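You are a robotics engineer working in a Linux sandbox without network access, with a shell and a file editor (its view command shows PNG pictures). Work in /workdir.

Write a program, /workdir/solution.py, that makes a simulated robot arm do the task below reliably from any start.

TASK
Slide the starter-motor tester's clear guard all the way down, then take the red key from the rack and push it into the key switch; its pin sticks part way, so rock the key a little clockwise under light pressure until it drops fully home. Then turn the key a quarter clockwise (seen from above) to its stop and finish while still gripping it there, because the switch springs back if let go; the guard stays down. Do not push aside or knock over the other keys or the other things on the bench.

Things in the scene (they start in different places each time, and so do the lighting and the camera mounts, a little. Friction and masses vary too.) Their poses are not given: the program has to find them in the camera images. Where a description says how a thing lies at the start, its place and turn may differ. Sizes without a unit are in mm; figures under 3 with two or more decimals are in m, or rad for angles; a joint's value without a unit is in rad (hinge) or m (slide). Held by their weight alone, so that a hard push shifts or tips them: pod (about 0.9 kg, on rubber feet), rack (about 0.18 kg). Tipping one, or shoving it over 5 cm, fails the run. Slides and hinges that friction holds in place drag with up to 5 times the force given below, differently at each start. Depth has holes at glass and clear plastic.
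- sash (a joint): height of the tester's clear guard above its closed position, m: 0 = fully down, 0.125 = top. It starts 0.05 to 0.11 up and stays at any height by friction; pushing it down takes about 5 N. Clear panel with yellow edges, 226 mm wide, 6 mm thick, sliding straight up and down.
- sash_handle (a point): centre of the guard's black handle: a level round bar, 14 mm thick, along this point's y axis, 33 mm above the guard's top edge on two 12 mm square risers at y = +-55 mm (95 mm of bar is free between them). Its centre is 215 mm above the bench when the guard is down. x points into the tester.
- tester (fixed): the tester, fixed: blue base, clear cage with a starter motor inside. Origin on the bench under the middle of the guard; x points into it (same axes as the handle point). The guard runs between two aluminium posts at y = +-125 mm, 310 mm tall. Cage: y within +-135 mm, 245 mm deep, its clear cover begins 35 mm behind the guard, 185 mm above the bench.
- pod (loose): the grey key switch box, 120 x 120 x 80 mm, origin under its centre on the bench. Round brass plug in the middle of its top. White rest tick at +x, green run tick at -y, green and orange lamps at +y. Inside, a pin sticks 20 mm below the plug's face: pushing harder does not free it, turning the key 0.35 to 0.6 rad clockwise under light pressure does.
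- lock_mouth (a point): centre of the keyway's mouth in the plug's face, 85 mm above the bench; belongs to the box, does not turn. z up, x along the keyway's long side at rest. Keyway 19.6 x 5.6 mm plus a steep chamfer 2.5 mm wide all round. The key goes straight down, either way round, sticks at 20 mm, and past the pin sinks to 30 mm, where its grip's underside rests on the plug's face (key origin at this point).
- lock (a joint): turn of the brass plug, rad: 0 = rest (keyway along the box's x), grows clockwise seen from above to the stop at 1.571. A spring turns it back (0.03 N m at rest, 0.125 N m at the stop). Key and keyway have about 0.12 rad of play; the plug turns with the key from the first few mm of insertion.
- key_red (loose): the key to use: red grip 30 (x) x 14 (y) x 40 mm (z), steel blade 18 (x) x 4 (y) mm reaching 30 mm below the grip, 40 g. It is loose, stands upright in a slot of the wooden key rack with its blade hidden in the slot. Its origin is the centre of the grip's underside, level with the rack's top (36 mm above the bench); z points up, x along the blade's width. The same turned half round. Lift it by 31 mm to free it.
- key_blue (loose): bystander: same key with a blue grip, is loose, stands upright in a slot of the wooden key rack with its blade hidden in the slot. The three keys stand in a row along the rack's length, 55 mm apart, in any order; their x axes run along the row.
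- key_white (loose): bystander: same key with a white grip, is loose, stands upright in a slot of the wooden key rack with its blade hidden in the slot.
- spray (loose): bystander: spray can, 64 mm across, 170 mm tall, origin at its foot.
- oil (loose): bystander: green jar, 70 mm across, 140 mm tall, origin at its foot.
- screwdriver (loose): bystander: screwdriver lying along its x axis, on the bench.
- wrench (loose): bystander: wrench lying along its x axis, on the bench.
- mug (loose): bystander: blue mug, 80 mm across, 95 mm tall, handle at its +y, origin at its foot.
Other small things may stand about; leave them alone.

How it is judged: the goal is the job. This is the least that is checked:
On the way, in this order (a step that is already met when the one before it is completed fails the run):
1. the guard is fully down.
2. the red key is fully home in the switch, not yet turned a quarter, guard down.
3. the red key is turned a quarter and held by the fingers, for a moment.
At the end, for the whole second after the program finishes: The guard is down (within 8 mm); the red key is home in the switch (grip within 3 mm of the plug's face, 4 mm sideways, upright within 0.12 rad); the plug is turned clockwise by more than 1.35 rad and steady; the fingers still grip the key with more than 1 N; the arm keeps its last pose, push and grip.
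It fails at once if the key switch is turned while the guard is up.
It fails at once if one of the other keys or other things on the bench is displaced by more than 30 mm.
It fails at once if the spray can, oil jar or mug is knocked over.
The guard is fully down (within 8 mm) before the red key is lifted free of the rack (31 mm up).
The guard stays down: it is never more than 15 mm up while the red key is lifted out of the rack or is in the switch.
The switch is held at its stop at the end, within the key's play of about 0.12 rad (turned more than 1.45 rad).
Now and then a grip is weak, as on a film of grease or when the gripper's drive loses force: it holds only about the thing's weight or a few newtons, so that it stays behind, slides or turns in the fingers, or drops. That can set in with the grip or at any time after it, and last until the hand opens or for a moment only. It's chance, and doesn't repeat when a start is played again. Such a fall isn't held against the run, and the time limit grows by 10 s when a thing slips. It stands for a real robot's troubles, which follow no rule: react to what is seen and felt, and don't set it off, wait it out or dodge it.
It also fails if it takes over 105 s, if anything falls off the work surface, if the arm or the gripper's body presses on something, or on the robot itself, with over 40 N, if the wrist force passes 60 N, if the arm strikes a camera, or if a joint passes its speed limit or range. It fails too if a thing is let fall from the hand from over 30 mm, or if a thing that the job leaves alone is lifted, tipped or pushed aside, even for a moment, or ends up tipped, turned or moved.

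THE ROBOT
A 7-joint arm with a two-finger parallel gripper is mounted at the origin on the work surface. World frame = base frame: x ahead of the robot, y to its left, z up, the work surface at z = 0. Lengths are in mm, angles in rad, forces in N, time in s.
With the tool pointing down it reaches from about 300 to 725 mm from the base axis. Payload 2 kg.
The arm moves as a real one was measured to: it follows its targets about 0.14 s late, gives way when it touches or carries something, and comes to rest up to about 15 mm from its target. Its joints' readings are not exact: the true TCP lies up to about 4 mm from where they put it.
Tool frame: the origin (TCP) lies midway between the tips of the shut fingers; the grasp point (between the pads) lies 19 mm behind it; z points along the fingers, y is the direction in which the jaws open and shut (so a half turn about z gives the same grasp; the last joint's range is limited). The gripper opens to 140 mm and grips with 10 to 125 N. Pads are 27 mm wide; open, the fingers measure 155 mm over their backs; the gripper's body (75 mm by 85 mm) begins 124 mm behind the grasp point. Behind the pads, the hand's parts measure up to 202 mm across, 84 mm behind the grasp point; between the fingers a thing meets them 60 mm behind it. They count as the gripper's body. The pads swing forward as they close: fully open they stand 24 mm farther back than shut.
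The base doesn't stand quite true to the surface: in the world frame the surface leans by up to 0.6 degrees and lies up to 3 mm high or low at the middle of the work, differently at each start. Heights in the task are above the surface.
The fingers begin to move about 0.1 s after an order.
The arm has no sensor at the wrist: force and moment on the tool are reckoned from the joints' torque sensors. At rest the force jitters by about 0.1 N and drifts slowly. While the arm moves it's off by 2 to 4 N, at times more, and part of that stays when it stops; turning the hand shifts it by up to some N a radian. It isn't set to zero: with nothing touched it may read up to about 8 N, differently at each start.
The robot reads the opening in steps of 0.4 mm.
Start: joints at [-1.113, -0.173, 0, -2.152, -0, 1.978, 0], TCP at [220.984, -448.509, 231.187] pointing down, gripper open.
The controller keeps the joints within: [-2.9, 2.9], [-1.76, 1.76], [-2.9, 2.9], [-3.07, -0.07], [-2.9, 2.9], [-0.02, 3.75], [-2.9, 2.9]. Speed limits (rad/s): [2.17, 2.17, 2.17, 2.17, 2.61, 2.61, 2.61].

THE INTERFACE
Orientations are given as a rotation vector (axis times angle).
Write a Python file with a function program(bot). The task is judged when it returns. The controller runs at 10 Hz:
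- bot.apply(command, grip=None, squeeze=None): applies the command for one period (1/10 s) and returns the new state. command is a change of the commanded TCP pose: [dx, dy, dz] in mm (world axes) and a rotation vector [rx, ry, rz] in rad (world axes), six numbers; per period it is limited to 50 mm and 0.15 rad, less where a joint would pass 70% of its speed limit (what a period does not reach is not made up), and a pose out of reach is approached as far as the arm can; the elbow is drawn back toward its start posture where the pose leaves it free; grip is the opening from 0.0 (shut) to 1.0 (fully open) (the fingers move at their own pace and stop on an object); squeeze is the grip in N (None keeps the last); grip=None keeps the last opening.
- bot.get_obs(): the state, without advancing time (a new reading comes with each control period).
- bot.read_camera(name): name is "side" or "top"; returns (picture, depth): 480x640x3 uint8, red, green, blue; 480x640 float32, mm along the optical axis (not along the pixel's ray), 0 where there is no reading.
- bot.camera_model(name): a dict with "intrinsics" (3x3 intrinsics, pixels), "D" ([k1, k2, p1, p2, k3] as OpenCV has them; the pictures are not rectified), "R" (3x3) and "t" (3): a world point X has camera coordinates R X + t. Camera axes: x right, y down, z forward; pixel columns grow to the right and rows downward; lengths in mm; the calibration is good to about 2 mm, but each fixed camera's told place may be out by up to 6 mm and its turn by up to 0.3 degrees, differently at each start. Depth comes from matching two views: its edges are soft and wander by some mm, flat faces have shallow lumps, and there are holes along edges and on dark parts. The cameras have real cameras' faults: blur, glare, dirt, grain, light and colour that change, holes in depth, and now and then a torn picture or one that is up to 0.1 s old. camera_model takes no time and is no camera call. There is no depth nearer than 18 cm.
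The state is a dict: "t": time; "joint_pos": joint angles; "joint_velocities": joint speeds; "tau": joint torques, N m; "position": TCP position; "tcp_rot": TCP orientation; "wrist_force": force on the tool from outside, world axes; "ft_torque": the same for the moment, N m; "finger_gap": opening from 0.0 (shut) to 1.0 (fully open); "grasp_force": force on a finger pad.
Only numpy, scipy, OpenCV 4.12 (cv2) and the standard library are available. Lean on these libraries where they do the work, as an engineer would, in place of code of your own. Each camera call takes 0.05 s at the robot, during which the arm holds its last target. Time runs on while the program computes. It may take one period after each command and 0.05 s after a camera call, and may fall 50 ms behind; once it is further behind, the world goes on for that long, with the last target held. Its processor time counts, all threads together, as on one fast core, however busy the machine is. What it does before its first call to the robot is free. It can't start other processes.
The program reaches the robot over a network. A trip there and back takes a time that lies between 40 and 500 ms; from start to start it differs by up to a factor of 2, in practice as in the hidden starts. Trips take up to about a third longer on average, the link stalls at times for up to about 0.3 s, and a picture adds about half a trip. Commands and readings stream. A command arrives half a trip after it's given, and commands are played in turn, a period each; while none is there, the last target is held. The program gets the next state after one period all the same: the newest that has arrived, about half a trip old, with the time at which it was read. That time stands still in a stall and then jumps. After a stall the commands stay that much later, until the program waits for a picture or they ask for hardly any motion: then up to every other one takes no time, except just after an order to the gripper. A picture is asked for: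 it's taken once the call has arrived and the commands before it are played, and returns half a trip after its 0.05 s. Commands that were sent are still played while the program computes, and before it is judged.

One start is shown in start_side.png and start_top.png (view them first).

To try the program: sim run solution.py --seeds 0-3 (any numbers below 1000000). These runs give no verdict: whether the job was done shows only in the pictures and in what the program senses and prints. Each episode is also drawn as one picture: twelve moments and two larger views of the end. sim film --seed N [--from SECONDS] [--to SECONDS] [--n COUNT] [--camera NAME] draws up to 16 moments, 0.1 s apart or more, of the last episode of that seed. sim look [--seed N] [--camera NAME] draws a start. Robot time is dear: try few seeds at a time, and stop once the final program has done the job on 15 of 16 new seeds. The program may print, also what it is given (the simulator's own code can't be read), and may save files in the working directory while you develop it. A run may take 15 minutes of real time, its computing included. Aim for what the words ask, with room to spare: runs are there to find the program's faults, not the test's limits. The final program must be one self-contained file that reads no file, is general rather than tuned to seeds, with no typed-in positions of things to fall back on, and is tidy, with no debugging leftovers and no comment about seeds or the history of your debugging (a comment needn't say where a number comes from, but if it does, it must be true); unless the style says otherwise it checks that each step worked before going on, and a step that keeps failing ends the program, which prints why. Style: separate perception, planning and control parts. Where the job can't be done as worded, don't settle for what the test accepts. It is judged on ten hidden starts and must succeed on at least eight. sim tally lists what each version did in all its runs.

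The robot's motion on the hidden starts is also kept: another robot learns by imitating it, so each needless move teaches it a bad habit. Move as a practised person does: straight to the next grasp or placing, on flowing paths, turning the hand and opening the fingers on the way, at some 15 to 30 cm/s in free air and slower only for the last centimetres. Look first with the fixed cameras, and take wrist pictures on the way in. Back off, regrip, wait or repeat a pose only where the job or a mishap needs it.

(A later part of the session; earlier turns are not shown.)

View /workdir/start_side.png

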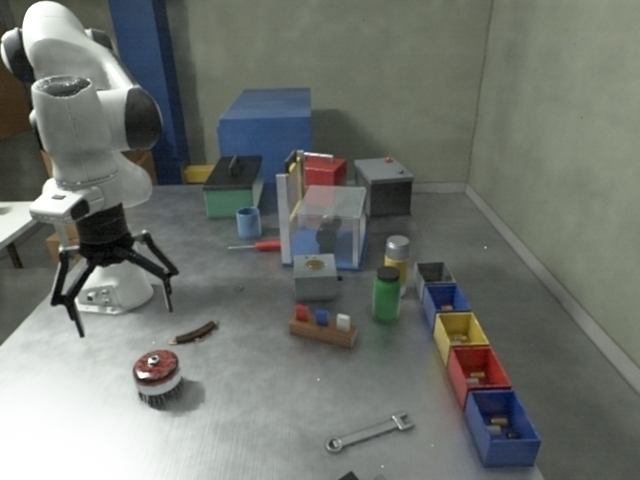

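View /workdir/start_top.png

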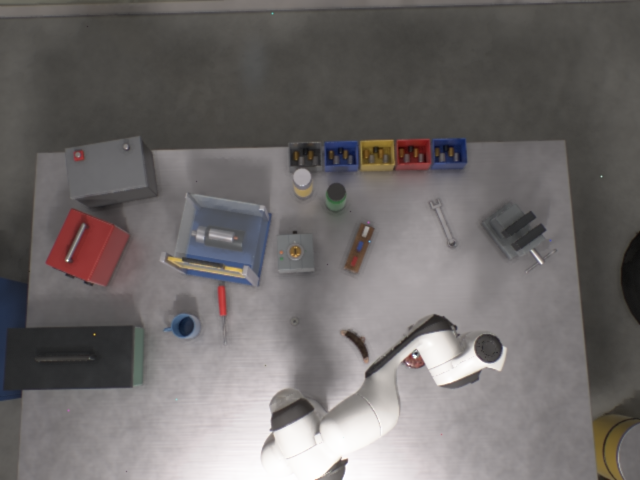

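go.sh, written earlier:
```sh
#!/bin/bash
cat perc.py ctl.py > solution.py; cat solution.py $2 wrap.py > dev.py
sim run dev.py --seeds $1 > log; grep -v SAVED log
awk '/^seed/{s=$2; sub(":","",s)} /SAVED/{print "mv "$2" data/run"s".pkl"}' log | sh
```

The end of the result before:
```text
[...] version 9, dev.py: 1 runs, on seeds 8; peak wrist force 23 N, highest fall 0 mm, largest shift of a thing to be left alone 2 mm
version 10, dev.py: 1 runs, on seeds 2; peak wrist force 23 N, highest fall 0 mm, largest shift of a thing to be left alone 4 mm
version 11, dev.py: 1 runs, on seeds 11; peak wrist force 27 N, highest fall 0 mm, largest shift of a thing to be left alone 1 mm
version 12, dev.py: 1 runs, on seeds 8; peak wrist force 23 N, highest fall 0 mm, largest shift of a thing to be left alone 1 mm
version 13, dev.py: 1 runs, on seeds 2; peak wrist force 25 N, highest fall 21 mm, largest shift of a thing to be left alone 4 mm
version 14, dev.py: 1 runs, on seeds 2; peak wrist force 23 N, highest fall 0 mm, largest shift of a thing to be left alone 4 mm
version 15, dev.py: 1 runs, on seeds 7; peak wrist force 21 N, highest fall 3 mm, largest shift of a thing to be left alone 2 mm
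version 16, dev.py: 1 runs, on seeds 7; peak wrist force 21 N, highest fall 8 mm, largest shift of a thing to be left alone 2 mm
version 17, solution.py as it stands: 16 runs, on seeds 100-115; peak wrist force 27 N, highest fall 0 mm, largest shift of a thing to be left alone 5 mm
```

View /workdir/pics/film_53_110.png

```bash
cd /workdir && cat ctl.py; cat go.sh show.py
```

```bash
cd /workdir && cat perc.py
```

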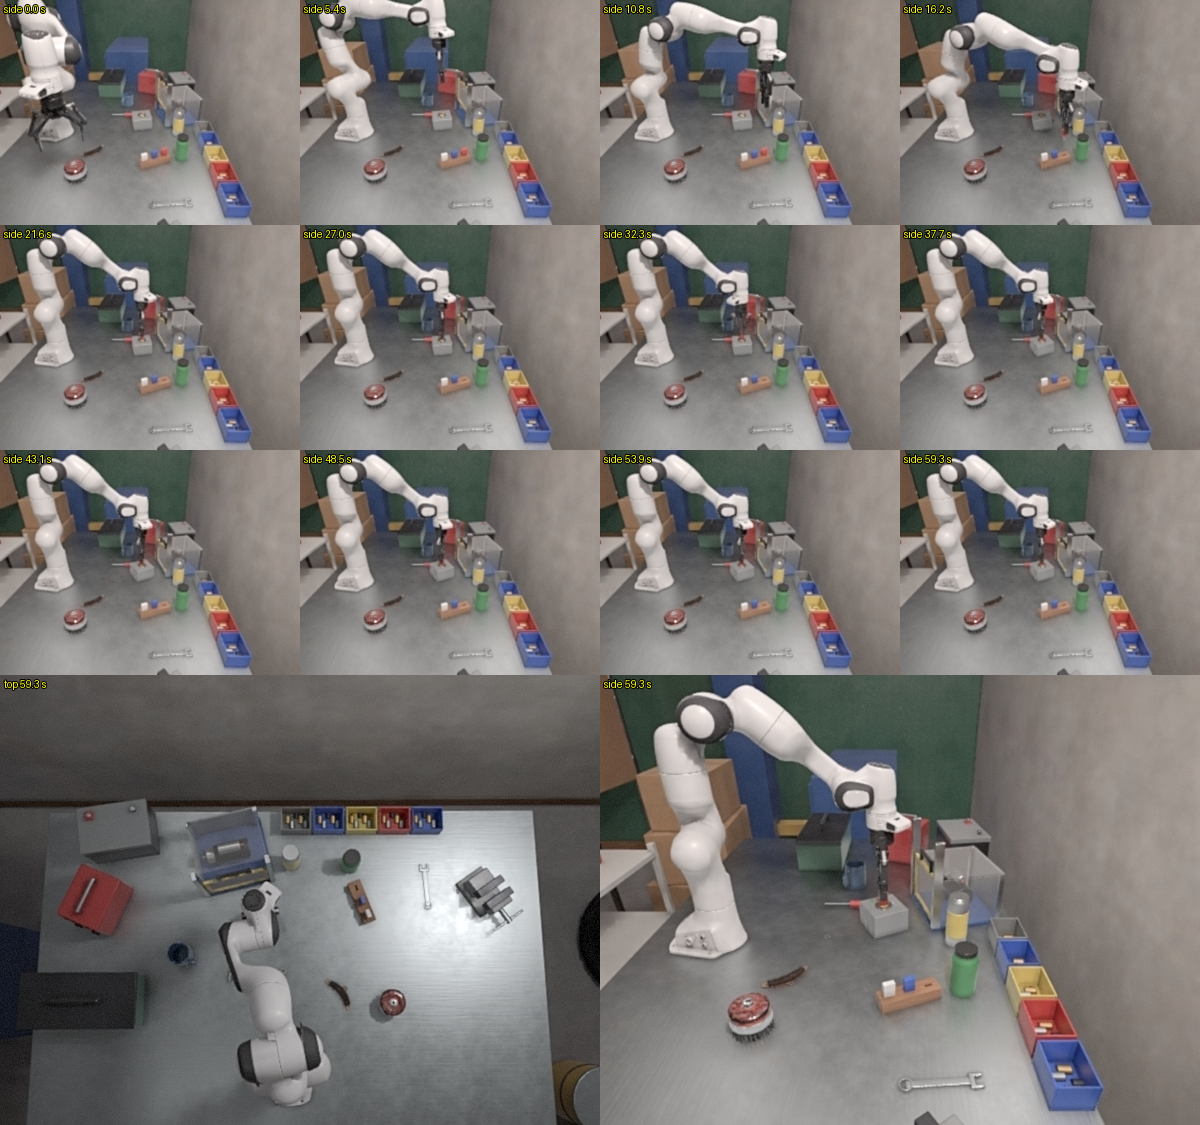

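```text


# ---------------------------------------------------------------------------
# Control
# ---------------------------------------------------------------------------
PERIOD = 0.1
LAG = 5                     # periods from a command to its showing in the readings
FLIP = np.diag([1.0, -1.0, -1.0])
STEER_LIMIT = np.array([4, 4, 0, 0, 0, 0.03])
STEER_GAIN = np.array([0.5, 0.5, 0, 0, 0, 0.15])
SQUEEZE = 60.0


def flowing_path(points, speeds):
    """Samples of a polyline, one per period, with its corners, start and stop rounded off."""
    points = np.array(points, float)
    lengths = np.linalg.norm(np.diff(points, axis=0), axis=1)
    times = np.r_[0, np.cumsum(lengths / speeds + 1e-6)]
    ticks = np.arange(-PERIOD, times[-1] + 2.99 * PERIOD, PERIOD)
    samples = np.column_stack([np.interp(ticks, times, axis) for axis in points.T])
    return ndimage.convolve1d(samples, np.array([1, 2, 2, 2, 1]) / 8, axis=0, mode="nearest")


class Arm:
    """Drives the hand in the bench frame. The hand's frame sits at the TCP with z up.

    Poses here are (x, y, z, tilt x, tilt y, yaw). Joint friction leaves the arm some mm off its
    target, so `trim` is learnt from the readings and added to `aim`, the pose that is wanted.
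    The arm gives way by about 1.5 mm per newton, so aiming below a contact sets the push on it.
    """

    def __init__(self, bot, to_bench):
        self.bot = bot
        self.R, self.t = to_bench
        self.state = bot.get_obs()
        self.fresh = True
        self.aim = self.reading
        self.trim = np.zeros(6)
        self.sent = [self.reading] * (LAG + 1)
        self.seen = [self.state["position"]] * 3

    @property
    def hand(self):
        matrix = self.R @ Rotation.from_rotvec(self.state["tcp_rot"]).as_matrix() @ FLIP
        return Pose.from_matrix(self.R @ self.state["position"] + self.t, matrix)

    @property
    def reading(self):
        hand = self.hand
        return np.r_[hand.xyz, hand.tilt, hand.yaw]

    @property
    def gap(self):
        return self.state["finger_gap"] * MAX_OPENING

    @property
    def push(self):
        """Upward force on the hand, with the sensor's own offset."""
        return self.state["wrist_force"][2]

    @property
    def empty(self):
        return self.gap < 0.5 * GRIP_SIZE[1]

    @property
    def firm(self):
        """True if the key's grip lies flat between the pads and is squeezed properly."""
        return not self.empty and self.gap < GRIP_SIZE[1] + 1 and self.state["grasp_force"] > SQUEEZE / 2

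    def recalibrate(self, offset):
        """The hand has been seen `offset` away from its reading."""
        self.t = self.t + offset
        step = np.r_[offset, 0, 0, 0]
        self.aim = self.aim + step
        self.sent = [pose + step for pose in self.sent]

    def step(self, gap=None):
        """Send the aim for one period."""
        old, new = self.sent[-1], self.aim + self.trim
        turn = Pose(new[:3], new[5], new[3:5]).matrix @ Pose(old[:3], old[5], old[3:5]).matrix.T
        command = np.r_[(new - old)[:3] @ self.R, Rotation.from_matrix(turn).as_rotvec() @ self.R]
        last_time = self.state["t"]
        if gap is None:
            self.state = self.bot.apply(command)
        else:
            self.state = self.bot.apply(command, grip=gap / MAX_OPENING, squeeze=SQUEEZE)
        self.sent = self.sent[1:] + [new]
        self.fresh = self.state["t"] > last_time
        if self.fresh:
            self.seen = self.seen[1:] + [self.state["position"]]

    def settle(self):
        """Hold the aim until the hand has all but stopped."""
        for _ in range(15):
            self.step()
            if self.fresh and np.linalg.norm(self.seen[-1] - self.seen[-2]) < 4:
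                break

    def photograph(self, name):
        frame = self.bot.read_camera(name)
        self.state = self.bot.get_obs()
        self.sent = [self.sent[-1]] * (LAG + 1)
        return frame

    def trim_at_rest(self):
        """Take the present miss as the arm's error, without moving it."""
        self.trim = self.sent[-1] - self.reading
        self.aim = self.reading

    def travel(self, waypoints, speeds, yaw, tilt=(0, 0), gap=None, turning=(0.0, 0.85), carrying=False):
        """Flow through the waypoints, turning the hand and setting the fingers on the way.

        `turning` is the part of the way in which that happens. Stops early if what is carried is lost.
        """
        path = flowing_path([self.aim[:3], *waypoints], speeds)
        start, end = self.aim[3:].copy(), np.r_[tilt, yaw]
        for i, point in enumerate(path):
            share = np.interp((i + 1) / len(path), turning, (0, 1))
            wanted = start + (end - start) * share ** 2 * (3 - 2 * share)
            self.aim = np.r_[point, self.aim[3:] + np.clip(wanted - self.aim[3:], -0.13, 0.13)]
            self.step(gap if share > 0 else None)
            if carrying and self.empty:
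                return
        while abs(self.aim[5] - yaw) > 1e-6:
            self.turn(yaw, 1.2)
            self.step()

    def steer(self, xy, yaw, tool=(0, 0, 0)):
        """Correct the aim so that the hand's point `tool` comes over xy. Returns the present miss."""
        hand = self.hand
        goal = np.r_[xy - (hand.matrix @ tool)[:2], self.aim[2:5], yaw]
        under_way = self.sent[-1] - self.sent[0]
        if self.fresh and np.linalg.norm(under_way[:2]) < 8:
            self.trim += STEER_GAIN * np.clip(self.aim - self.reading - under_way, -STEER_LIMIT, STEER_LIMIT)
        self.aim = self.aim + np.clip(0.7 * (goal - self.aim), -STEER_LIMIT, STEER_LIMIT)
        return xy - hand.at(tool)[:2]

    def sink(self, floor, speed, lead=np.inf):
        """Move the aim down to `floor`, but to no more than `lead` below the hand."""
        wanted = max(floor, self.hand.xyz[2] - lead)
        self.aim[2] += np.clip(wanted - self.aim[2], -speed * PERIOD, speed * PERIOD)

    def turn(self, yaw, speed):
        self.aim[5] += np.clip(yaw - self.aim[5], -speed * PERIOD, speed * PERIOD)

    def blocked(self, by):
        """True once the hand stands still at least `by` above where it should have got to."""
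        due = self.sent[0][2] - self.trim[2]
        return np.ptp(self.seen, axis=0)[2] < 0.6 and self.hand.xyz[2] - due > by

    def close_on_key(self):
        """Close gently, and open and close again if the grip is weak. Returns whether it is firm."""
        for attempt in range(3):
            if attempt:
                self.open(28)
            for gap in (26, 18, 0):
                self.step(gap)
            steady = 0
            for _ in range(LAG + 7):
                self.step()
                steady = steady + self.fresh if self.firm else 0
                if steady >= 3:
                    return True
            if self.empty:
                break
        return False

    def open(self, gap):
        for _ in range(12):
            self.step(gap)
            if self.gap > gap - 4:
                break


# ---------------------------------------------------------------------------
# Planning
# ---------------------------------------------------------------------------
FAST, SLOW = 280.0, 100.0
GUARD_CLEAR = 365.0         # clears the posts and the handle at its highest
OPEN_GAP = 40.0
GRASP_HEIGHT = 16.0         # fingertips above the grip's underside
HOVER = 22.0                # blade's tip above the plug when it is looked at
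LIGHT_PUSH = 18.0           # lead of the aim that gives about 10 N
STOP_TURN = 1.571 + 0.12    # turn of the hand at which the plug meets its stop
ATTEMPTS = 4


def heading(start, end):
    """Level unit vector from one point towards another."""
    way = (end - start) * [1, 1, 0]
    return way / np.linalg.norm(way)


def lead_in(start, point, height):
    """A waypoint above `point`; on the way out from the base, also a little beyond it.

    Coming down from there the elbow is already bending, as it will be in the fine descent, so
    that its friction does not change sides and shift the hand in the last centimetres.
    """
    beyond = np.clip(0.3 * (np.hypot(*point[:2]) - np.hypot(*start[:2])), 0, 9)
    return point + height * UP + beyond * heading(np.zeros(3), point)


def reaching_tilt(point):
    """Far out and high up, the fingers must point a little outwards to get there."""
    out = heading(np.zeros(3), point)
    return np.array([out[1], -out[0]]) * np.clip((np.hypot(*point[:2]) - 640) / 400, 0, 0.35)


def hand_yaw(pose):
    """Of the two turns that fit a key, the one that leaves the last joint room to turn clockwise."""
    middle = np.arctan2(pose.xyz[1], pose.xyz[0]) + 0.55
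    return middle + wrap(pose.yaw - middle, np.pi)


class Job:
    """The task's steps. Each checks its own result and raises TaskError if it keeps failing."""

    def __init__(self, bot):
        top, side = Camera(bot.camera_model("top")), Camera(bot.camera_model("side"))
        for attempt in range(ATTEMPTS):
            top_frames = [bot.read_camera("top") for _ in range(2)]
            side_frames = [bot.read_camera("side") for _ in range(2)]
            if not attempt:
                top.level(merge_depths(top_frames))
                self.arm = Arm(bot, side.level(merge_depths(side_frames)))
            self.before = View(side, side_frames)
            try:
                scene = survey(View(top, top_frames), self.before)
                break
            except TaskError:
                if attempt == ATTEMPTS - 1:
                    raise
        self.arm.recalibrate(wrist_offset(self.before, self.arm.hand))
        self.tester = scene.tester
        self.key = Pose(scene.rack.at([scene.red_slot * KEY_PITCH, 0, RACK_TOP]), scene.rack.yaw)
        self.mouth, self.rest_yaw = scene.pod.at(MOUTH * UP), hand_yaw(scene.pod)
        self.held = None        # the key's pose in the hand's frame

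    def run(self):
        self.close_guard()
        self.fetch_key()
        self.work_switch()
        print(f"Done: blade {self.depth:.1f} mm in, hand turned {self.rest_yaw - self.arm.hand.yaw:.2f} rad, "
              f"grip {self.arm.state['grasp_force']:.0f} N.")

    def look(self):
        self.arm.settle()
        return View(self.before.camera, [self.arm.photograph("side")])

    def sees_key(self, view, pose):
        return redness_of_key(view, pose) > 0.5 * redness_of_key(self.before, self.key)

    # -- The guard ----------------------------------------------------------

    def close_guard(self):
        arm, tester = self.arm, self.tester
        # In a brisk descent the hand swings out from the base by a few mm.
        over = tester.xyz + GUARD_CLEAR * UP - 5 * heading(np.zeros(3), tester.xyz)
        tilt, start = reaching_tilt(over), arm.aim[:3]
        arm.travel([over - 190 * heading(start, over) - 15 * UP, lead_in(start, over, 10), over - 10 * UP],
                   (FAST, 240, SLOW), tester.yaw, tilt, gap=0)
        for _ in range(ATTEMPTS):
            if self.press_handle():
                print(f"The guard is down: it stopped {arm.hand.xyz[2] - HANDLE_TOP:+.0f} mm from its nominal height.")
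                return
            print("The guard is not down; trying again.")
            arm.travel([np.r_[arm.aim[:2], GUARD_CLEAR], over], (150, SLOW), tester.yaw, tilt)
            arm.recalibrate(wrist_offset(self.look(), arm.hand))
            arm.trim_at_rest()
            arm.aim[:2] = over[:2]
        raise TaskError("the guard does not go down")

    def press_handle(self):
        """Push the handle with the shut fingertips until the guard is felt to meet its stop."""
        arm, drag = self.arm, [self.arm.push]
        for _ in range(90):
            arm.sink(HANDLE_TOP - 70, 100 if arm.aim[2] > HANDLE_TOP - 10 else 30, lead=72)
            arm.step()
            lift = arm.hand.xyz[2] - HANDLE_TOP
            if lift > 10:
                drag.append(arm.push)
            elif lift < -12:
                return False
            elif arm.blocked(10) and arm.push > np.median(drag[-5:]) + 4:
                break
            if arm.blocked(62) or arm.push - drag[0] > 45:
                break
        return lift <= 10

    # -- The key ------------------------------------------------------------

    def fetch_key(self):
        """Bring the red key from the rack to above the keyway."""
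        arm, yaw = self.arm, hand_yaw(self.key)
        hover = self.key.xyz + (GRIP_SIZE[2] + 20) * UP
        out = arm.hand.xyz * [1, 1, 0] + (GUARD_CLEAR - 20) * UP
        arm.travel([out, out + 170 * heading(out, hover), lead_in(out, hover, 60), hover],
                   (FAST, FAST, FAST, 130), yaw, gap=OPEN_GAP, turning=(0.2, 0.8))
        for _ in range(ATTEMPTS):
            if self.grasp_key(yaw) and self.carry_key():
                return
            print("The key is not in the hand; going back for it.")
            clear = arm.aim[:3] * [1, 1, 0] + max(arm.aim[2], hover[2] + 40) * UP
            arm.step(OPEN_GAP)
            arm.travel([clear, lead_in(clear, hover, 40), hover], (SLOW, 200, SLOW), yaw)
        raise TaskError("the red key cannot be held")

    def grasp_key(self, yaw):
        arm, key = self.arm, self.key
        view = self.look()
        if self.held is not None and not self.sees_key(view, key):
            raise TaskError("the red key has fallen and no longer stands in the rack")
        arm.trim_at_rest()
        arm.recalibrate(hand_offset(view, self.before, arm.hand, arm.gap))
        floor = key.xyz[2] + GRASP_HEIGHT
        for _ in range(35):
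            miss = arm.steer(key.xyz[:2], yaw, tool=12 * UP)
            arm.sink(floor, 45)
            arm.step()
            along, across = np.abs(miss @ key.matrix[:2, :2])
            if arm.hand.xyz[2] < floor + 8 and along < 2.5 and across < 1.5:
                break
        firm = arm.close_on_key()
        # The pads centre the key between them; in their own plane it stays where it stood, upright.
        self.held = Pose(arm.hand.local(key.xyz) * [1, 0, 1], 0.0, (0.0, arm.hand.matrix[2, 0]))
        return firm

    def hover_point(self):
        return self.mouth + (HOVER + BLADE - self.held.xyz[2]) * UP

    def carry_key(self):
        arm, hover = self.arm, self.hover_point()
        start = arm.aim[:3]
        arm.travel([start + 35 * UP, start * [1, 1, 0] + (hover[2] + 10) * UP, lead_in(start, hover, 32), hover],
                   (SLOW, 220, 240, SLOW), self.rest_yaw, turning=(0.3, 0.85), carrying=True)
        return not arm.empty

    # -- The switch ---------------------------------------------------------

    @property
    def depth(self):
        """Depth of the blade's tip below the keyway's mouth, if the key has not slipped."""
        return self.mouth[2] - self.arm.hand.at(self.held.at(-BLADE * UP))[2]

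    def height_for(self, depth):
        return self.arm.hand.xyz[2] + self.depth - depth

    def take_depth_as(self, depth):
        self.held = self.held.moved(dz=self.depth - depth)

    def work_switch(self):
        """Seat the key and turn it to the stop, gripping it afresh in the switch if it slips."""
        arm, inside = self.arm, False
        for _ in range(ATTEMPTS + 1):
            felt_pin = not inside and self.insert_key()
            if arm.empty:
                self.take_fallen_key()
                inside = True
            inside = inside or felt_pin
            at_stop = inside and arm.firm and self.rock_key() and self.turn_to_stop()
            if at_stop and felt_pin and abs(self.depth - BLADE) < 2.5:
                return
            depth = key_depth(self.look(), self.before, arm.hand, self.mouth)
            if at_stop and arm.firm and depth == BLADE:
                return
            print("The key has slipped or is not home; trying again.")
            inside = inside or depth > 0
            self.take_depth_as(max(depth, PIN_DEPTH) if inside else 0)
            self.turn_back()
            if inside:
                self.regrip()
            else:
                self.back_off()
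        raise TaskError("the key cannot be seated and turned")

    def insert_key(self):
        """From above the plug, put the blade into the keyway. Returns whether the pin was clearly felt."""
        arm = self.arm
        for search in ((0, 0), (0, 3), (0, -3), (3, 0), (-3, 0), (0, 6), (0, -6)):
            view = self.look()
            if arm.empty:
                return False
            arm.trim_at_rest()
            offset, self.held = key_in_hand(view, self.before, arm.hand, self.held)
            arm.recalibrate(offset)
            self.lower_blade(self.mouth[:2] + turn_z(self.rest_yaw)[:2, :2] @ search)
            if arm.firm and abs(self.depth - PIN_DEPTH) < 4:
                self.take_depth_as(PIN_DEPTH)
                self.mouth[:2] = arm.hand.at(self.held.xyz)[:2]
                return True
            if arm.empty or self.depth > PIN_DEPTH / 2:
                return False
            print("The blade has missed the keyway; trying again.")
            self.back_off()
        raise TaskError("the blade does not find the keyway")

    def lower_blade(self, xy):
        """Sink slowly, lining the tip up on the way, until something stops it."""
        arm, tip = self.arm, self.held.at(-BLADE * UP)
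        for i in range(70):
            floor = self.height_for(PIN_DEPTH + 14)
            if self.depth < 0:
                miss = arm.steer(xy, self.rest_yaw, tip)
                if np.linalg.norm(miss) > 2 and self.depth < -3 and i < 25:
                    floor = min(self.height_for(0), arm.aim[2])
            arm.sink(floor, 30 if self.depth > 3 else 22, LIGHT_PUSH)
            arm.step()
            if arm.empty or arm.blocked(4 if self.depth > PIN_DEPTH - 5 else 12):
                break

    def back_off(self):
        arm, hover = self.arm, self.hover_point()
        arm.travel([arm.aim[:3] * [1, 1, 0] + (hover[2] + 15) * UP, hover], (SLOW, SLOW / 2), self.rest_yaw)

    def rock_key(self):
        """Rock clockwise under a light push until the key drops past the pin. Returns whether it did."""
        arm = self.arm
        for push in (LIGHT_PUSH, LIGHT_PUSH + 6):
            for angle, speed in ((0.3, 0.8), (0.72, 0.25), (0.15, 0.4)):
                while abs(self.rest_yaw - angle - arm.aim[5]) > 1e-6:
                    if not arm.firm:
                        return False
                    if self.depth > BLADE - 4:
                        return True
                    arm.turn(self.rest_yaw - angle, speed)
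                    arm.sink(self.height_for(BLADE + 15), 35, push)
                    arm.step()
        return False

    def turn_to_stop(self):
        """Turn the seated key on until it bears on the stop. Returns whether it got there, firmly held."""
        arm = self.arm
        goal, speed = self.rest_yaw - STOP_TURN - 0.05, 0.25
        for _ in range(40):
            speed = min(speed + 0.3, 1.1, 0.15 + 3.5 * (arm.aim[5] - goal))
            arm.turn(goal, speed)
            arm.sink(self.height_for(BLADE + 14), 30)
            arm.step()
            if not arm.firm:
                return False
            if self.rest_yaw - arm.hand.yaw > STOP_TURN:
                return True
        return self.rest_yaw - arm.hand.yaw > STOP_TURN - 0.04

    def turn_back(self):
        """Take the push off the key and let the spring bring the plug back to rest."""
        arm = self.arm
        for _ in range(30):
            arm.turn(self.rest_yaw, 1.1)
            arm.sink(-np.inf, 50, lead=0)
            arm.step()
            if abs(arm.hand.yaw - self.rest_yaw) < 0.1 and arm.hand.xyz[2] - arm.sent[0][2] + arm.trim[2] < 8:
                break

    def take_fallen_key(self):
        """A key that slides out of the fingers just above the keyway drops into it."""
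        arm, key = self.arm, Pose(self.mouth + (BLADE - PIN_DEPTH) * UP, self.rest_yaw)
        print("The key has slid out of the fingers; looking for it in the switch.")
        clear = key.xyz + (GRIP_SIZE[2] + 20) * UP
        arm.travel([np.r_[arm.aim[:2], clear[2]], clear], (SLOW, SLOW), self.rest_yaw, gap=OPEN_GAP)
        if not self.sees_key(self.look(), key):
            raise TaskError("the red key has fallen and does not stand in the switch")
        self.take_depth_as(PIN_DEPTH)
        self.regrip()

    def regrip(self):
        """Let go of the key, which stands in the switch, and take it again at the right height."""
        arm = self.arm
        key = self.mouth + (BLADE - self.depth) * UP
        arm.open(OPEN_GAP)
        if abs(arm.hand.xyz[2] - key[2] - GRASP_HEIGHT) > 4:
            grasp = np.r_[arm.aim[:2], key[2] + GRASP_HEIGHT]
            arm.travel([grasp + 8 * UP, grasp], (SLOW, SLOW / 2), self.rest_yaw)
        for _ in range(12):
            miss = arm.steer(key[:2], self.rest_yaw, tool=12 * UP)
            arm.step()
            if np.linalg.norm(miss) < 2:
                break
        if not arm.close_on_key():
            raise TaskError("the key cannot be gripped firmly in the switch")
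        self.held = Pose(arm.hand.local(key) * [1, 0, 1], 0.0)


def program(bot):
    try:
        Job(bot).run()
    except TaskError as error:
        print(f"Stopped: {error}.")
#!/bin/bash
cat perc.py ctl.py > solution.py; cat solution.py $2 wrap.py > dev.py
sim run dev.py --seeds $1 > log; grep -v SAVED log
awk '/^seed/{s=$2; sub(":","",s)} /SAVED/{print "mv "$2" data/run"s".pkl"}' log | sh
import sys,pickle,numpy as np
from perc import *
np.set_printoptions(precision=1,suppress=True,linewidth=220,floatmode='fixed')
d=pickle.load(open(f'data/run{sys.argv[1]}.pkl','rb')); a,b=(float(x) for x in sys.argv[2:4])
pi={p[3] for p in d['pics']}
for i,(c,g,o,A) in enumerate(d['log']):
    if not a<=o['t']<=b: continue
    if i in pi: print('PIC')
    h=Pose.from_matrix(A['R']@o['position']+A['t'],A['R']@Rotation.from_rotvec(o['tcp_rot']).as_matrix()@np.diag([1,-1,-1.]))
    print('%3d %.2f'%(i,o['t']),'aim',A['aim'][:3],'%.3f'%A['aim'][5],'err',np.r_[h.xyz-A['aim'][:3],np.array(h.tilt)*1e3,(h.yaw-A['aim'][5])*1e3],'trim',A['trim'][:3],'F',o['wrist_force'],'%.2f %.2f'%(o['ft_torque'][2],o['tau'][6]),'g %.1f %.0f'%(o['finger_gap']*140,o['grasp_force']))
```

```text
"""Close the tester's guard, then put the red key into the key switch and hold it at its stop.

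Perception recognises things from above and measures them, and the hand, in the side camera, so
that this camera's own error cancels. Control drives the compliant arm in that camera's frame.
Planning strings the steps together, checks each one and recovers from a slipping grip.
"""
from dataclasses import dataclass
from functools import cached_property, partial

import cv2
import numpy as np
from scipy import ndimage
from scipy.optimize import least_squares
from scipy.spatial.transform import Rotation

cv2.setNumThreads(1)

# ---------------------------------------------------------------------------
# Geometry (mm, rad; heights are above the bench)
# ---------------------------------------------------------------------------
UP = np.array([0.0, 0.0, 1.0])
HANDLE_TOP = 222.0          # top of the handle's bar with the guard down
RACK_TOP = 36.0
KEY_PITCH = 55.0
GRIP_SIZE = (30.0, 14.0, 40.0)
BLADE = 30.0
MOUTH = 85.0
PIN_DEPTH = 20.0
MAX_OPENING = 140.0
PAD = 7.0                   # thickness of a fingertip
# Radius of the round wrist against the distance behind the TCP.
WRIST_PROFILE = np.array([[202, 36.7], [247, 36.7], [256, 43.8], [292, 44], [302, 43.3], [314, 40.3], [326, 40.2],
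                          [342, 44.1], [364, 44.1], [387, 42.6], [402, 40.3], [412, 36.9], [419, 31.5]])


class TaskError(Exception):
    """A step cannot be done; the message says why."""


def turn_z(angle):
    c, s = np.cos(angle), np.sin(angle)
    return np.array([[c, -s, 0.0], [s, c, 0.0], [0.0, 0.0, 1.0]])


def wrap(angle, period=2 * np.pi):
    return (angle + period / 2) % period - period / 2


@dataclass
class Pose:
    """An origin, a turn about the vertical, and a tilt (rotation vector) on top of that."""
    xyz: np.ndarray
    yaw: float
    tilt: tuple = (0.0, 0.0)

    @staticmethod
    def from_matrix(xyz, matrix):
        yaw = np.arctan2(matrix[1, 0] - matrix[0, 1], matrix[0, 0] + matrix[1, 1])
        return Pose(xyz, yaw, Rotation.from_matrix(matrix @ turn_z(-yaw)).as_rotvec()[:2])

    @cached_property
    def matrix(self):
        return cv2.Rodrigues(np.array([*self.tilt, 0.0]))[0] @ turn_z(self.yaw)

    def at(self, local):
        return self.xyz + np.asarray(local, float) @ self.matrix.T

    def local(self, points):
        return (points - self.xyz) @ self.matrix

    def moved(self, dx=0.0, dy=0.0, dz=0.0, turn=0.0):
        return Pose(self.xyz + [dx, dy, dz], self.yaw + turn, self.tilt)


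# A shape is a list of convex solids, in the order in which they cover each
# other. A solid is a list of faces, each wound anticlockwise seen from outside.
BOX_CORNERS = np.array([[x, y, z] for x in (-.5, .5) for y in (-.5, .5) for z in (-.5, .5)])
BOX_FACES = np.array([[0, 1, 3, 2], [4, 6, 7, 5], [0, 4, 5, 1], [2, 3, 7, 6], [0, 2, 6, 4], [1, 5, 7, 3]])


def box(centre, size):
    return (BOX_CORNERS * size + centre)[BOX_FACES]


def disc(centre, radius, corners=12):
    angle = np.linspace(0, 2 * np.pi, corners, endpoint=False)
    return (centre + radius * np.c_[np.cos(angle), np.sin(angle), 0 * angle])[None]


def pod_shape():
    """Box, two lamps, steel ring, brass plug and keyway."""
    return [box((0, 0, 40), (120, 120, 80)), disc((0, 47, 82), 6, 8), disc((-21.5, 47, 82), 6, 8),
            disc((0, 0, 82), 29), disc((0, 0, MOUTH), 19.7), box((0, 0, MOUTH), (23, 7.5, 0.01))]


def rack_shape():
    keys = [box((slot * KEY_PITCH, 0, RACK_TOP + 20), GRIP_SIZE) for slot in (-1, 0, 1)]
    return [box((0, 0, RACK_TOP / 2), (165, 50, RACK_TOP))] + keys


def tester_shape(lift):
    """Far post, lower rail, panel, upper rail, handle and near post."""
    return [box((0, 125, 155), (28, 14, 310)), box((0, 0, lift + 20), (11, 226, 12)),
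            box((0, 0, lift + 98), (6, 226, 144)), box((0, 0, lift + 176), (11, 226, 12)),
            box((0, 0, lift + 215), (13, 126, 13)), box((0, -125, 155), (28, 14, 310))]


def finger_shape(gap):
    """The two fingertips about the TCP, with z up. They swing back as they open."""
    back = 100 * (1 - np.sqrt(1 - (gap / 200 - 0.049) ** 2))
    return [box((0, side * (gap + PAD) / 2, back + 35), (25, PAD, 70)) for side in (1, -1)]


def key_shape(blade=BLADE):
    """As much of the blade as shows, and the grip."""
    return [box((0, 0, -blade / 2), (18, 4, blade)), box((0, 0, 20), GRIP_SIZE)]


def place(shape, pose):
    return [pose.at(solid) for solid in shape]


# ---------------------------------------------------------------------------
# Perception
# ---------------------------------------------------------------------------
class Camera:
    """A fixed camera. Once levelled, it works in a frame whose z = 0 is the bench as it sees it."""

    def __init__(self, model):
        self.K, self.D = np.array(model["intrinsics"], float), np.array(model["D"], float)
        self.R, self.t = np.array(model["R"], float), np.array(model["t"], float)
        maps = cv2.initInverseRectificationMap(self.K, self.D, np.eye(3), np.eye(3), (640, 480), cv2.CV_32FC1)
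        self.rays = np.dstack([*maps, np.ones((480, 640), np.float32)])

    @property
    def centre(self):
        return -self.t @ self.R

    def project(self, points):
        pixels = cv2.projectPoints(np.reshape(points, (-1, 3)) @ self.R.T + self.t,
                                   np.zeros(3), np.zeros(3), self.K, self.D)[0]
        return pixels.reshape(np.shape(points)[:-1] + (2,))

    def cloud(self, depth):
        """One point per pixel; NaN where there is no depth."""
        return (self.rays * np.where(depth > 0, depth, np.nan)[..., None] - self.t) @ self.R

    def at_height(self, rows, cols, height):
        rays = self.rays[rows, cols] @ self.R
        return self.centre + rays * ((height - self.centre[2]) / rays[..., 2:])

    def level(self, depth):
        """Fit the bench's plane. Returns (R, t) that take told world points into the bench frame."""
        points = self.cloud(depth)[::3, ::3].reshape(-1, 3)
        points = points[within_reach(points) & (np.abs(points[:, 2]) < 25)]
        terms = np.c_[points[:, :2], np.ones(len(points))]
        keep = np.ones(len(points), bool)
        for _ in range(6):
            plane = np.linalg.lstsq(terms[keep], points[keep, 2], rcond=None)[0]
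            error = points[:, 2] - terms @ plane
            keep = np.abs(error) < 2.5 * error[keep].std()
        R = Rotation.from_rotvec([-plane[1], plane[0], 0]).as_matrix()
        t = -R @ (plane[2] * UP)
        self.R = self.R @ R.T
        self.t = self.t - self.R @ t
        return R, t


def within_reach(points):
    radius = np.hypot(points[..., 0], points[..., 1])
    return (radius > 280) & (radius < 800) & (points[..., 0] > 200)


class View:
    """What a camera sees of a still scene, merged from one or more frames."""

    def __init__(self, camera, frames):
        self.camera = camera
        self.picture = np.median([f[0] for f in frames], axis=0).astype(np.float32)
        self.depth = merge_depths(frames)
        self.cloud = camera.cloud(self.depth)

    def sample(self, image, points):
        pixels = self.camera.project(np.asarray(points, float))
        return ndimage.map_coordinates(image, [pixels[..., 1], pixels[..., 0]], order=1, mode="nearest")

    def points_near(self, centre, radius, low, high):
        points = self.cloud[(self.cloud[..., 2] > low) & (self.cloud[..., 2] < high)]
        return points[np.linalg.norm(points[:, :2] - centre[:2], axis=1) < radius]


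def merge_depths(frames):
    depths = np.array([f[1] for f in frames])
    return depths.sum(0) / np.maximum((depths > 0).sum(0), 1).astype(np.float32)


def render(camera, shape, cols, rows):
    """How much of each pixel every visible face covers, and how much stays uncovered."""
    layers, free = [], np.ones(cols.shape, np.float32)
    for solid in shape[::-1]:
        corners = camera.project(solid)
        edges = np.roll(corners, -1, axis=1) - corners
        facing = (corners[..., 0] * edges[..., 1] - corners[..., 1] * edges[..., 0]).sum(1) < 0
        corners, edges = corners[facing], edges[facing]
        nx, ny = (edges[..., ::-1] * [1, -1] / (np.linalg.norm(edges, axis=-1, keepdims=True) + 1e-9)).T
        lines = np.array([nx, ny, -nx * corners.T[0] - ny * corners.T[1]], np.float32)[..., None, None]
        outside = np.clip(0.5 - (lines[0] * cols + lines[1] * rows + lines[2]), 0, 1)
        cover = np.clip(1 - outside.sum(0), 0, 1)
        layers.extend(cover * free)
        free = free * np.clip(1 - cover.sum(0), 0, 1)
    return np.dstack(layers), free


def band_pass(image, sigma):
    return cv2.GaussianBlur(image, (0, 0), sigma) - cv2.GaussianBlur(image, (0, 0), 2 * sigma + 1.5)


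def fit_picture(view, shape_of, spread, window=None, behind=None, blurs=(1.5, 0.6)):
    """Find the parameters for which shape_of(parameters) best explains the picture.

    Each face may take any flat colour, so that the fit does not depend on the light. `spread` is
    how far each parameter is expected to lie from zero, `window` the points that frame the part
    of the picture used, and `behind` an earlier view of what the shape now stands in front of.
    Returns the parameters and the share of the picture's contrast that is left unexplained.
    """
    spread = np.array(spread, float)
    if window is None:
        window = np.vstack([solid.reshape(-1, 3) for solid in shape_of(0 * spread)])
    frame = view.camera.project(window)
    left, top = np.maximum(frame.min(0) - 7, 0).astype(int)
    right, bottom = np.minimum(frame.max(0) + 8, (640, 480)).astype(int)
    rows, cols = np.mgrid[top:bottom, left:right].astype(np.float32)
    patch = view.picture[top:bottom, left:right]

    def misfit(parameters, seen, blur):
        layers, free = render(view.camera, shape_of(parameters), cols, rows)
        basis = band_pass(layers, np.hypot(blur, 0.7)).reshape(rows.size, -1).astype(float)
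        inverse = np.linalg.inv(basis.T @ basis + 1e-3 * np.eye(basis.shape[1]))

        def unexplained(image):
            return image - basis @ (inverse @ (basis.T @ image))

        error = unexplained(seen)
        if behind is not None:
            rest = behind.picture[top:bottom, left:right] * cv2.GaussianBlur(free, (0, 0), 0.7)[..., None]
            rest = unexplained(band_pass(rest, blur).reshape(-1, 3))
            error = error - rest * (rest * error).sum() / (rest * rest).sum()
        # Colour differences count more than brightness, which shadows and glints disturb.
        return (error - 0.6 * error.mean(1, keepdims=True)).ravel()

    parameters = 0 * spread
    for blur in blurs:
        seen = band_pass(patch, blur).reshape(-1, 3)
        scale = 1.5 * misfit(parameters, seen, blur).std()

        def residuals(p):
            return np.r_[misfit(p, seen, blur) / scale, p / spread]

        def jacobian(p):
            here = residuals(p)
            return np.array([(residuals(p + step) - here) / step.sum() for step in np.diag(spread / 25)]).T

        parameters = least_squares(residuals, parameters, jacobian, x_scale=spread, loss="soft_l1",
                                   ftol=2e-4, max_nfev=12).x
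    contrast = (seen - 0.6 * seen.mean(1, keepdims=True)).var()
    return parameters, misfit(parameters, seen, blur).var() / contrast


def fit_cloud(points, distance_of, spread):
    """Find the parameters that put a surface through the points, ignoring those far from it."""
    points = points[::len(points) // 1500 + 1]
    spread = np.array(spread, float)
    parameters = 0 * spread
    for scale in (5.0, 1.5):
        parameters = least_squares(lambda p: np.r_[distance_of(points, p), p / spread], parameters,
                                   x_scale=spread, loss="cauchy", f_scale=scale, ftol=1e-5).x
    return parameters, int(np.sum(np.abs(distance_of(points, parameters)) < 3))


def box_distance(points, boxes):
    """Signed distance to the nearest of some axis-parallel boxes."""
    corners = np.reshape(boxes, (len(boxes), -1, 3))
    beyond = np.maximum(corners.min(1)[:, None] - points, points - corners.max(1)[:, None])
    return (np.linalg.norm(np.maximum(beyond, 0), axis=2) + np.minimum(beyond.max(2), 0)).min(0)


def colour_maps(view):
    """Redness, blueness and yellowness, white-balanced on the bench."""
    logs = np.log(cv2.GaussianBlur(view.picture, (0, 0), 1.0) + 8)
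    logs -= np.median(logs[within_reach(view.cloud) & (np.abs(view.cloud[..., 2]) < 8)], axis=0)
    r, g, b = logs.transpose(2, 0, 1)
    return np.minimum(r - g, r + b - 2 * g), np.minimum(b - g, b - r), np.minimum(r, g) - b


def height_map(view):
    """Smoothed heights with small holes filled; 0 in large holes."""
    height = view.cloud[..., 2].astype(np.float32)
    valid = cv2.GaussianBlur(np.isfinite(height).astype(np.float32), (0, 0), 1.2)
    return np.where(valid > 0.02, cv2.GaussianBlur(np.nan_to_num(height), (0, 0), 1.2) / (valid + 1e-6), 0)


def regions(mask):
    labels, count = ndimage.label(mask)
    return ndimage.value_indices(labels, ignore_value=0).values() if count else []


def peaks(image, mask, count):
    """Rows and columns of the strongest local maxima inside the mask."""
    image = np.where(mask, image, 0)
    rows, cols = np.nonzero((image == ndimage.maximum_filter(image, 9)) & (image > 0.02))
    best = np.argsort(-image[rows, cols])[:count]
    return rows[best], cols[best]


def detect_pod(top, height, red, yellow):
    """A brass spot in the middle of a square 80 mm high; the orange lamp tells its sides apart."""
    level = (np.abs(height - 80) < 25) & within_reach(top.camera.at_height(slice(None), slice(None), 80))
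    broad = cv2.blur(level.astype(np.float32), (27, 27)) > 0.8
    rows, cols = peaks(cv2.GaussianBlur(yellow, (0, 0), 3), broad, 1)
    if not len(rows):
        raise TaskError("the key switch is not in sight")
    centre = top.camera.at_height(rows[0], cols[0], MOUTH) * [1, 1, 0]
    inside = np.array([[x, y, 80] for x in (-52, 52) for y in (-52, 52)])
    outside = np.array([[x, y, 80] for a in (-70, 70) for b in (-25, 25) for x, y in ((a, b), (b, a))])
    lamp = red - cv2.GaussianBlur(red, (0, 0), 4)
    plateau = np.clip(height / 80, 0, 1)

    def score(pose):
        square = top.sample(plateau, pose.at(inside)).mean() - top.sample(plateau, pose.at(outside)).mean()
        return square + 3 * top.sample(lamp, pose.at([[0, 47, 83]]))[0]

    return max((Pose(centre, yaw) for yaw in np.arange(-np.pi, np.pi, 0.03)), key=score)


def detect_rack(top, height, red, blue):
    """A red and a blue key on a narrow ridge. Returns the rack's pose and the red key's slot."""
    level = (height > 30) & (height < 95) & within_reach(top.camera.at_height(slice(None), slice(None), 70))
    reds, blues = (top.camera.at_height(*peaks(band_pass(np.maximum(colour, 0), 2.0), level, 40), 70)
                   for colour in (red, blue))
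    row = np.array([[x, 0, 70] for x in (-KEY_PITCH, 0, KEY_PITCH)])
    around = np.array([[x, y, 40] for x in (-55, 0, 55) for y in (-42, 42)] + [[-110, 0, 40], [110, 0, 40]])
    ridge = np.clip(height / 40, 0, 1)
    best, best_score = None, 0.02
    for r in reds:
        for b in blues:
            apart = np.linalg.norm(b - r)
            slots = round(apart / KEY_PITCH)
            if slots not in (1, 2) or abs(apart - slots * KEY_PITCH) > 14:
                continue
            along = (b - r) / apart
            for slot in range(-1, 2 - slots):
                centre = (r + b) / 2 - along * KEY_PITCH * (slot + slots / 2)
                pose = Pose(centre * [1, 1, 0], np.arctan2(along[1], along[0]))
                stands_out = top.sample(ridge, pose.at(row)).min() - top.sample(ridge, pose.at(around)).mean()
                score = stands_out * min(top.sample(red, [r])[0], top.sample(blue, [b])[0])
                if stands_out > 0.4 and score > best_score:
                    best, best_score = (pose, slot), score
    if best is None:
        raise TaskError("the key rack is not in sight")
    pose, slot = best
    return (pose, slot) if np.cos(pose.yaw) > 0 else (Pose(pose.xyz, wrap(pose.yaw + np.pi)), -slot)


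def detect_tester(top, height, yellow):
    """A tall, thin, yellow-edged wall as long as the guard with its posts."""
    arm = ndimage.maximum_filter(height > 380, 15)
    tall = (top.cloud[..., 2] > 200) & ~arm & within_reach(top.cloud)
    best, best_score = None, 0
    for pixels in regions(ndimage.maximum_filter(tall, 7)):
        points = top.cloud[pixels][tall[pixels]][:, :2]
        along = np.linalg.svd(points - points.mean(0), full_matrices=False)[2][0]
        low, high = np.percentile((points - points.mean(0)) @ along, [1, 99])
        score = np.clip(yellow[pixels], 0, None).sum()
        if 200 < high - low < 330 and score > best_score:
            centre = points.mean(0) + along * (low + high) / 2
            best = Pose(np.r_[centre, 0], wrap(np.arctan2(along[1], along[0]) + np.pi / 2, np.pi))
            best_score = score
    if best is None:
        raise TaskError("the tester's guard is not in sight")
    return best


def refine(view, shape, pose, spread, blurs=(1.5, 0.6)):
    (dx, dy, turn), _ = fit_picture(view, lambda p: place(shape, pose.moved(p[0], p[1], turn=p[2])),
                                    spread, blurs=blurs)
    return pose.moved(dx, dy, turn=turn)


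def refine_tester(top, tester):
    """The guard's height is fitted along with the pose, but is too uncertain from above to be used."""
    def shape(p, lift):
        return place(tester_shape(lift + p[3]), tester.moved(p[0], p[1], turn=p[2]))

    window = tester.at(box((0, 0, 170), (28, 264, 300)).reshape(-1, 3))
    fits = [fit_picture(top, partial(shape, lift=lift), (6, 6, 0.05, 15), window, blurs=(2.5, 1.0))
            for lift in (60, 100)]
    p, _ = min(fits, key=lambda fit: fit[1])
    return tester.moved(p[0], p[1], turn=p[2])


def camera_disagreement(side, rack, pod):
    """The shift that puts the rack and the box, as placed from above, onto the side view's depth."""
    def distance(points, shift):
        return np.minimum(box_distance(rack.moved(*shift).local(points), rack_shape()),
                          box_distance(pod.moved(*shift).local(points), pod_shape()[:1]))

    points = np.vstack([side.points_near(pose.xyz, 100, 12, 88) for pose in (rack, pod)])
    return fit_cloud(points, distance, (15, 15))[0]


@dataclass
class Scene:
    """Where things are, in the side camera's bench frame."""
    tester: Pose
    rack: Pose
    red_slot: int
    pod: Pose


def survey(top, side):
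    """Recognise things from above, then measure them in the side view, which also sees the hand."""
    red, blue, yellow = colour_maps(top)
    height = height_map(top)
    rack_above, slot = detect_rack(top, height, red, blue)
    rack_above = refine(top, rack_shape(), rack_above, (4, 4, 0.05))
    pod_above = refine(top, pod_shape(), detect_pod(top, height, red, yellow), (4, 4, 0.05))
    tester = refine_tester(top, detect_tester(top, height, yellow))

    rack = rack_above.moved(*camera_disagreement(side, rack_above, pod_above))
    rack = refine(side, rack_shape(), rack, (4, 4, 0.005))
    shift = rack.xyz - rack_above.xyz
    pod_above = pod_above.moved(*shift)
    pod_aside = refine(side, pod_shape(), pod_above, (1, 1, 0.002), blurs=(0.6,))
    pod = Pose((pod_above.xyz + pod_aside.xyz) / 2, (pod_above.yaw + pod_aside.yaw) / 2)
    return Scene(tester.moved(*shift), rack, slot, pod)


def wrist_offset(view, hand):
    """How far the round wrist is seen from where `hand` puts it; zero if it is not seen."""
    def distance(points, shift):
        local = hand.local(points - shift)
        return np.hypot(local[:, 0], local[:, 1]) - np.interp(local[:, 2], *WRIST_PROFILE.T)

    low, high = hand.xyz[2] + WRIST_PROFILE[[0, -1], 0]
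    points = view.points_near(hand.at(300 * UP), 62, low, high)
    if len(points) < 200:
        return np.zeros(3)
    shift, support = fit_cloud(points, distance, (10, 10, 5))
    return shift if support > 150 else np.zeros(3)


def across_sight(camera, point):
    """The level direction across the line of sight to a point."""
    right = np.cross(point - camera.centre, UP)
    return right / np.linalg.norm(right)


def far_and_near_finger(camera, hand, gap):
    fingers = finger_shape(gap)
    return fingers if hand.local(camera.centre)[1] < 0 else fingers[::-1]


def hand_offset(view, before, hand, gap):
    """How far the open fingers are seen from where `hand` puts them.

    Depth on the wrist gives the distance from the camera, the fingertips' outline the rest.
    """
    shift = wrist_offset(view, hand)
    axes = np.array([across_sight(view.camera, hand.xyz), UP])
    fingers = far_and_near_finger(view.camera, hand, gap)
    window = hand.moved(*shift).at(box((0, 0, 8), (30, gap + 2 * PAD, 16)).reshape(-1, 3))
    p, _ = fit_picture(view, lambda p: place(fingers, hand.moved(*(shift + p @ axes))), (2, 1), window, before)
    return shift + np.clip(p, -4, 4) @ axes


def key_in_hand(view, before, hand, held):
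    """Measure the hand's offset, and the carried key's pose in the hand's frame.

    `held` is that pose as last known. It is kept unless the key is seen to have slid.
    """
    shift = wrist_offset(view, hand) * [1, 1, 0]
    right = across_sight(view.camera, hand.xyz)
    far, near = far_and_near_finger(view.camera, hand, GRIP_SIZE[1])
    window = hand.moved(*shift).at(box(held.xyz + [0, 0, -8], (34, 14, 76)).reshape(-1, 3))

    def key_pose(slid, aside=0.0, swung=0.0):
        return Pose(held.xyz + [aside, 0, slid], 0.0, (0.0, held.tilt[1] + swung))

    def fit(slid, spread):
        def shape(p):
            key = place(key_shape(), key_pose(slid + p[1], *p[2:]))
            return place([far, *key, near], hand.moved(*(shift + p[0] * right)))

        p, unexplained = fit_picture(view, shape, spread, window, before)
        return unexplained, shift + np.clip(p[0], -4, 4) * right, slid + p[1], p[2:]

    fits = [fit(slid, (2, 3)) for slid in (0, -14)]
    _, offset, slid, _ = fits[1] if fits[1][0] < 0.85 * fits[0][0] else fits[0]
    if abs(slid) < 3.5:
        # Higher and farther away look alike, so a small difference is partly an error of distance.
        return offset + 0.35 * slid * np.cross(UP, right), held
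    _, offset, slid, swing = fit(slid, (2, 3, 1, 0.02))
    return offset, key_pose(slid, *swing)


def key_depth(view, before, hand, mouth):
    """Tell whether the gripped key stands on the plug's face, on the pin or at home: the blade's depth."""
    right = across_sight(view.camera, hand.xyz)
    far, near = far_and_near_finger(view.camera, hand, GRIP_SIZE[1])
    window = mouth + box((0, 0, 35), (30, 30, 70)).reshape(-1, 3)

    def unexplained(depth):
        showing = BLADE - depth
        key = [solid + (mouth[2] + showing - hand.xyz[2]) * UP for solid in key_shape(max(showing, 0.01))]

        def shape(p):
            return place([far, *key, near], Pose(np.r_[mouth[:2], hand.xyz[2]] + p[0] * right, hand.yaw))

        return fit_picture(view, shape, (1,), window, before, blurs=(0.6,))[1]

    return min((0.0, PIN_DEPTH, BLADE), key=unexplained)


def redness_of_key(view, key):
    """How red the picture is where the grip of a key standing at this pose would show."""
    return view.sample(colour_maps(view)[0], key.at([[x, 0, z] for x in (-6, 6) for z in (12, 22)])).mean()
```

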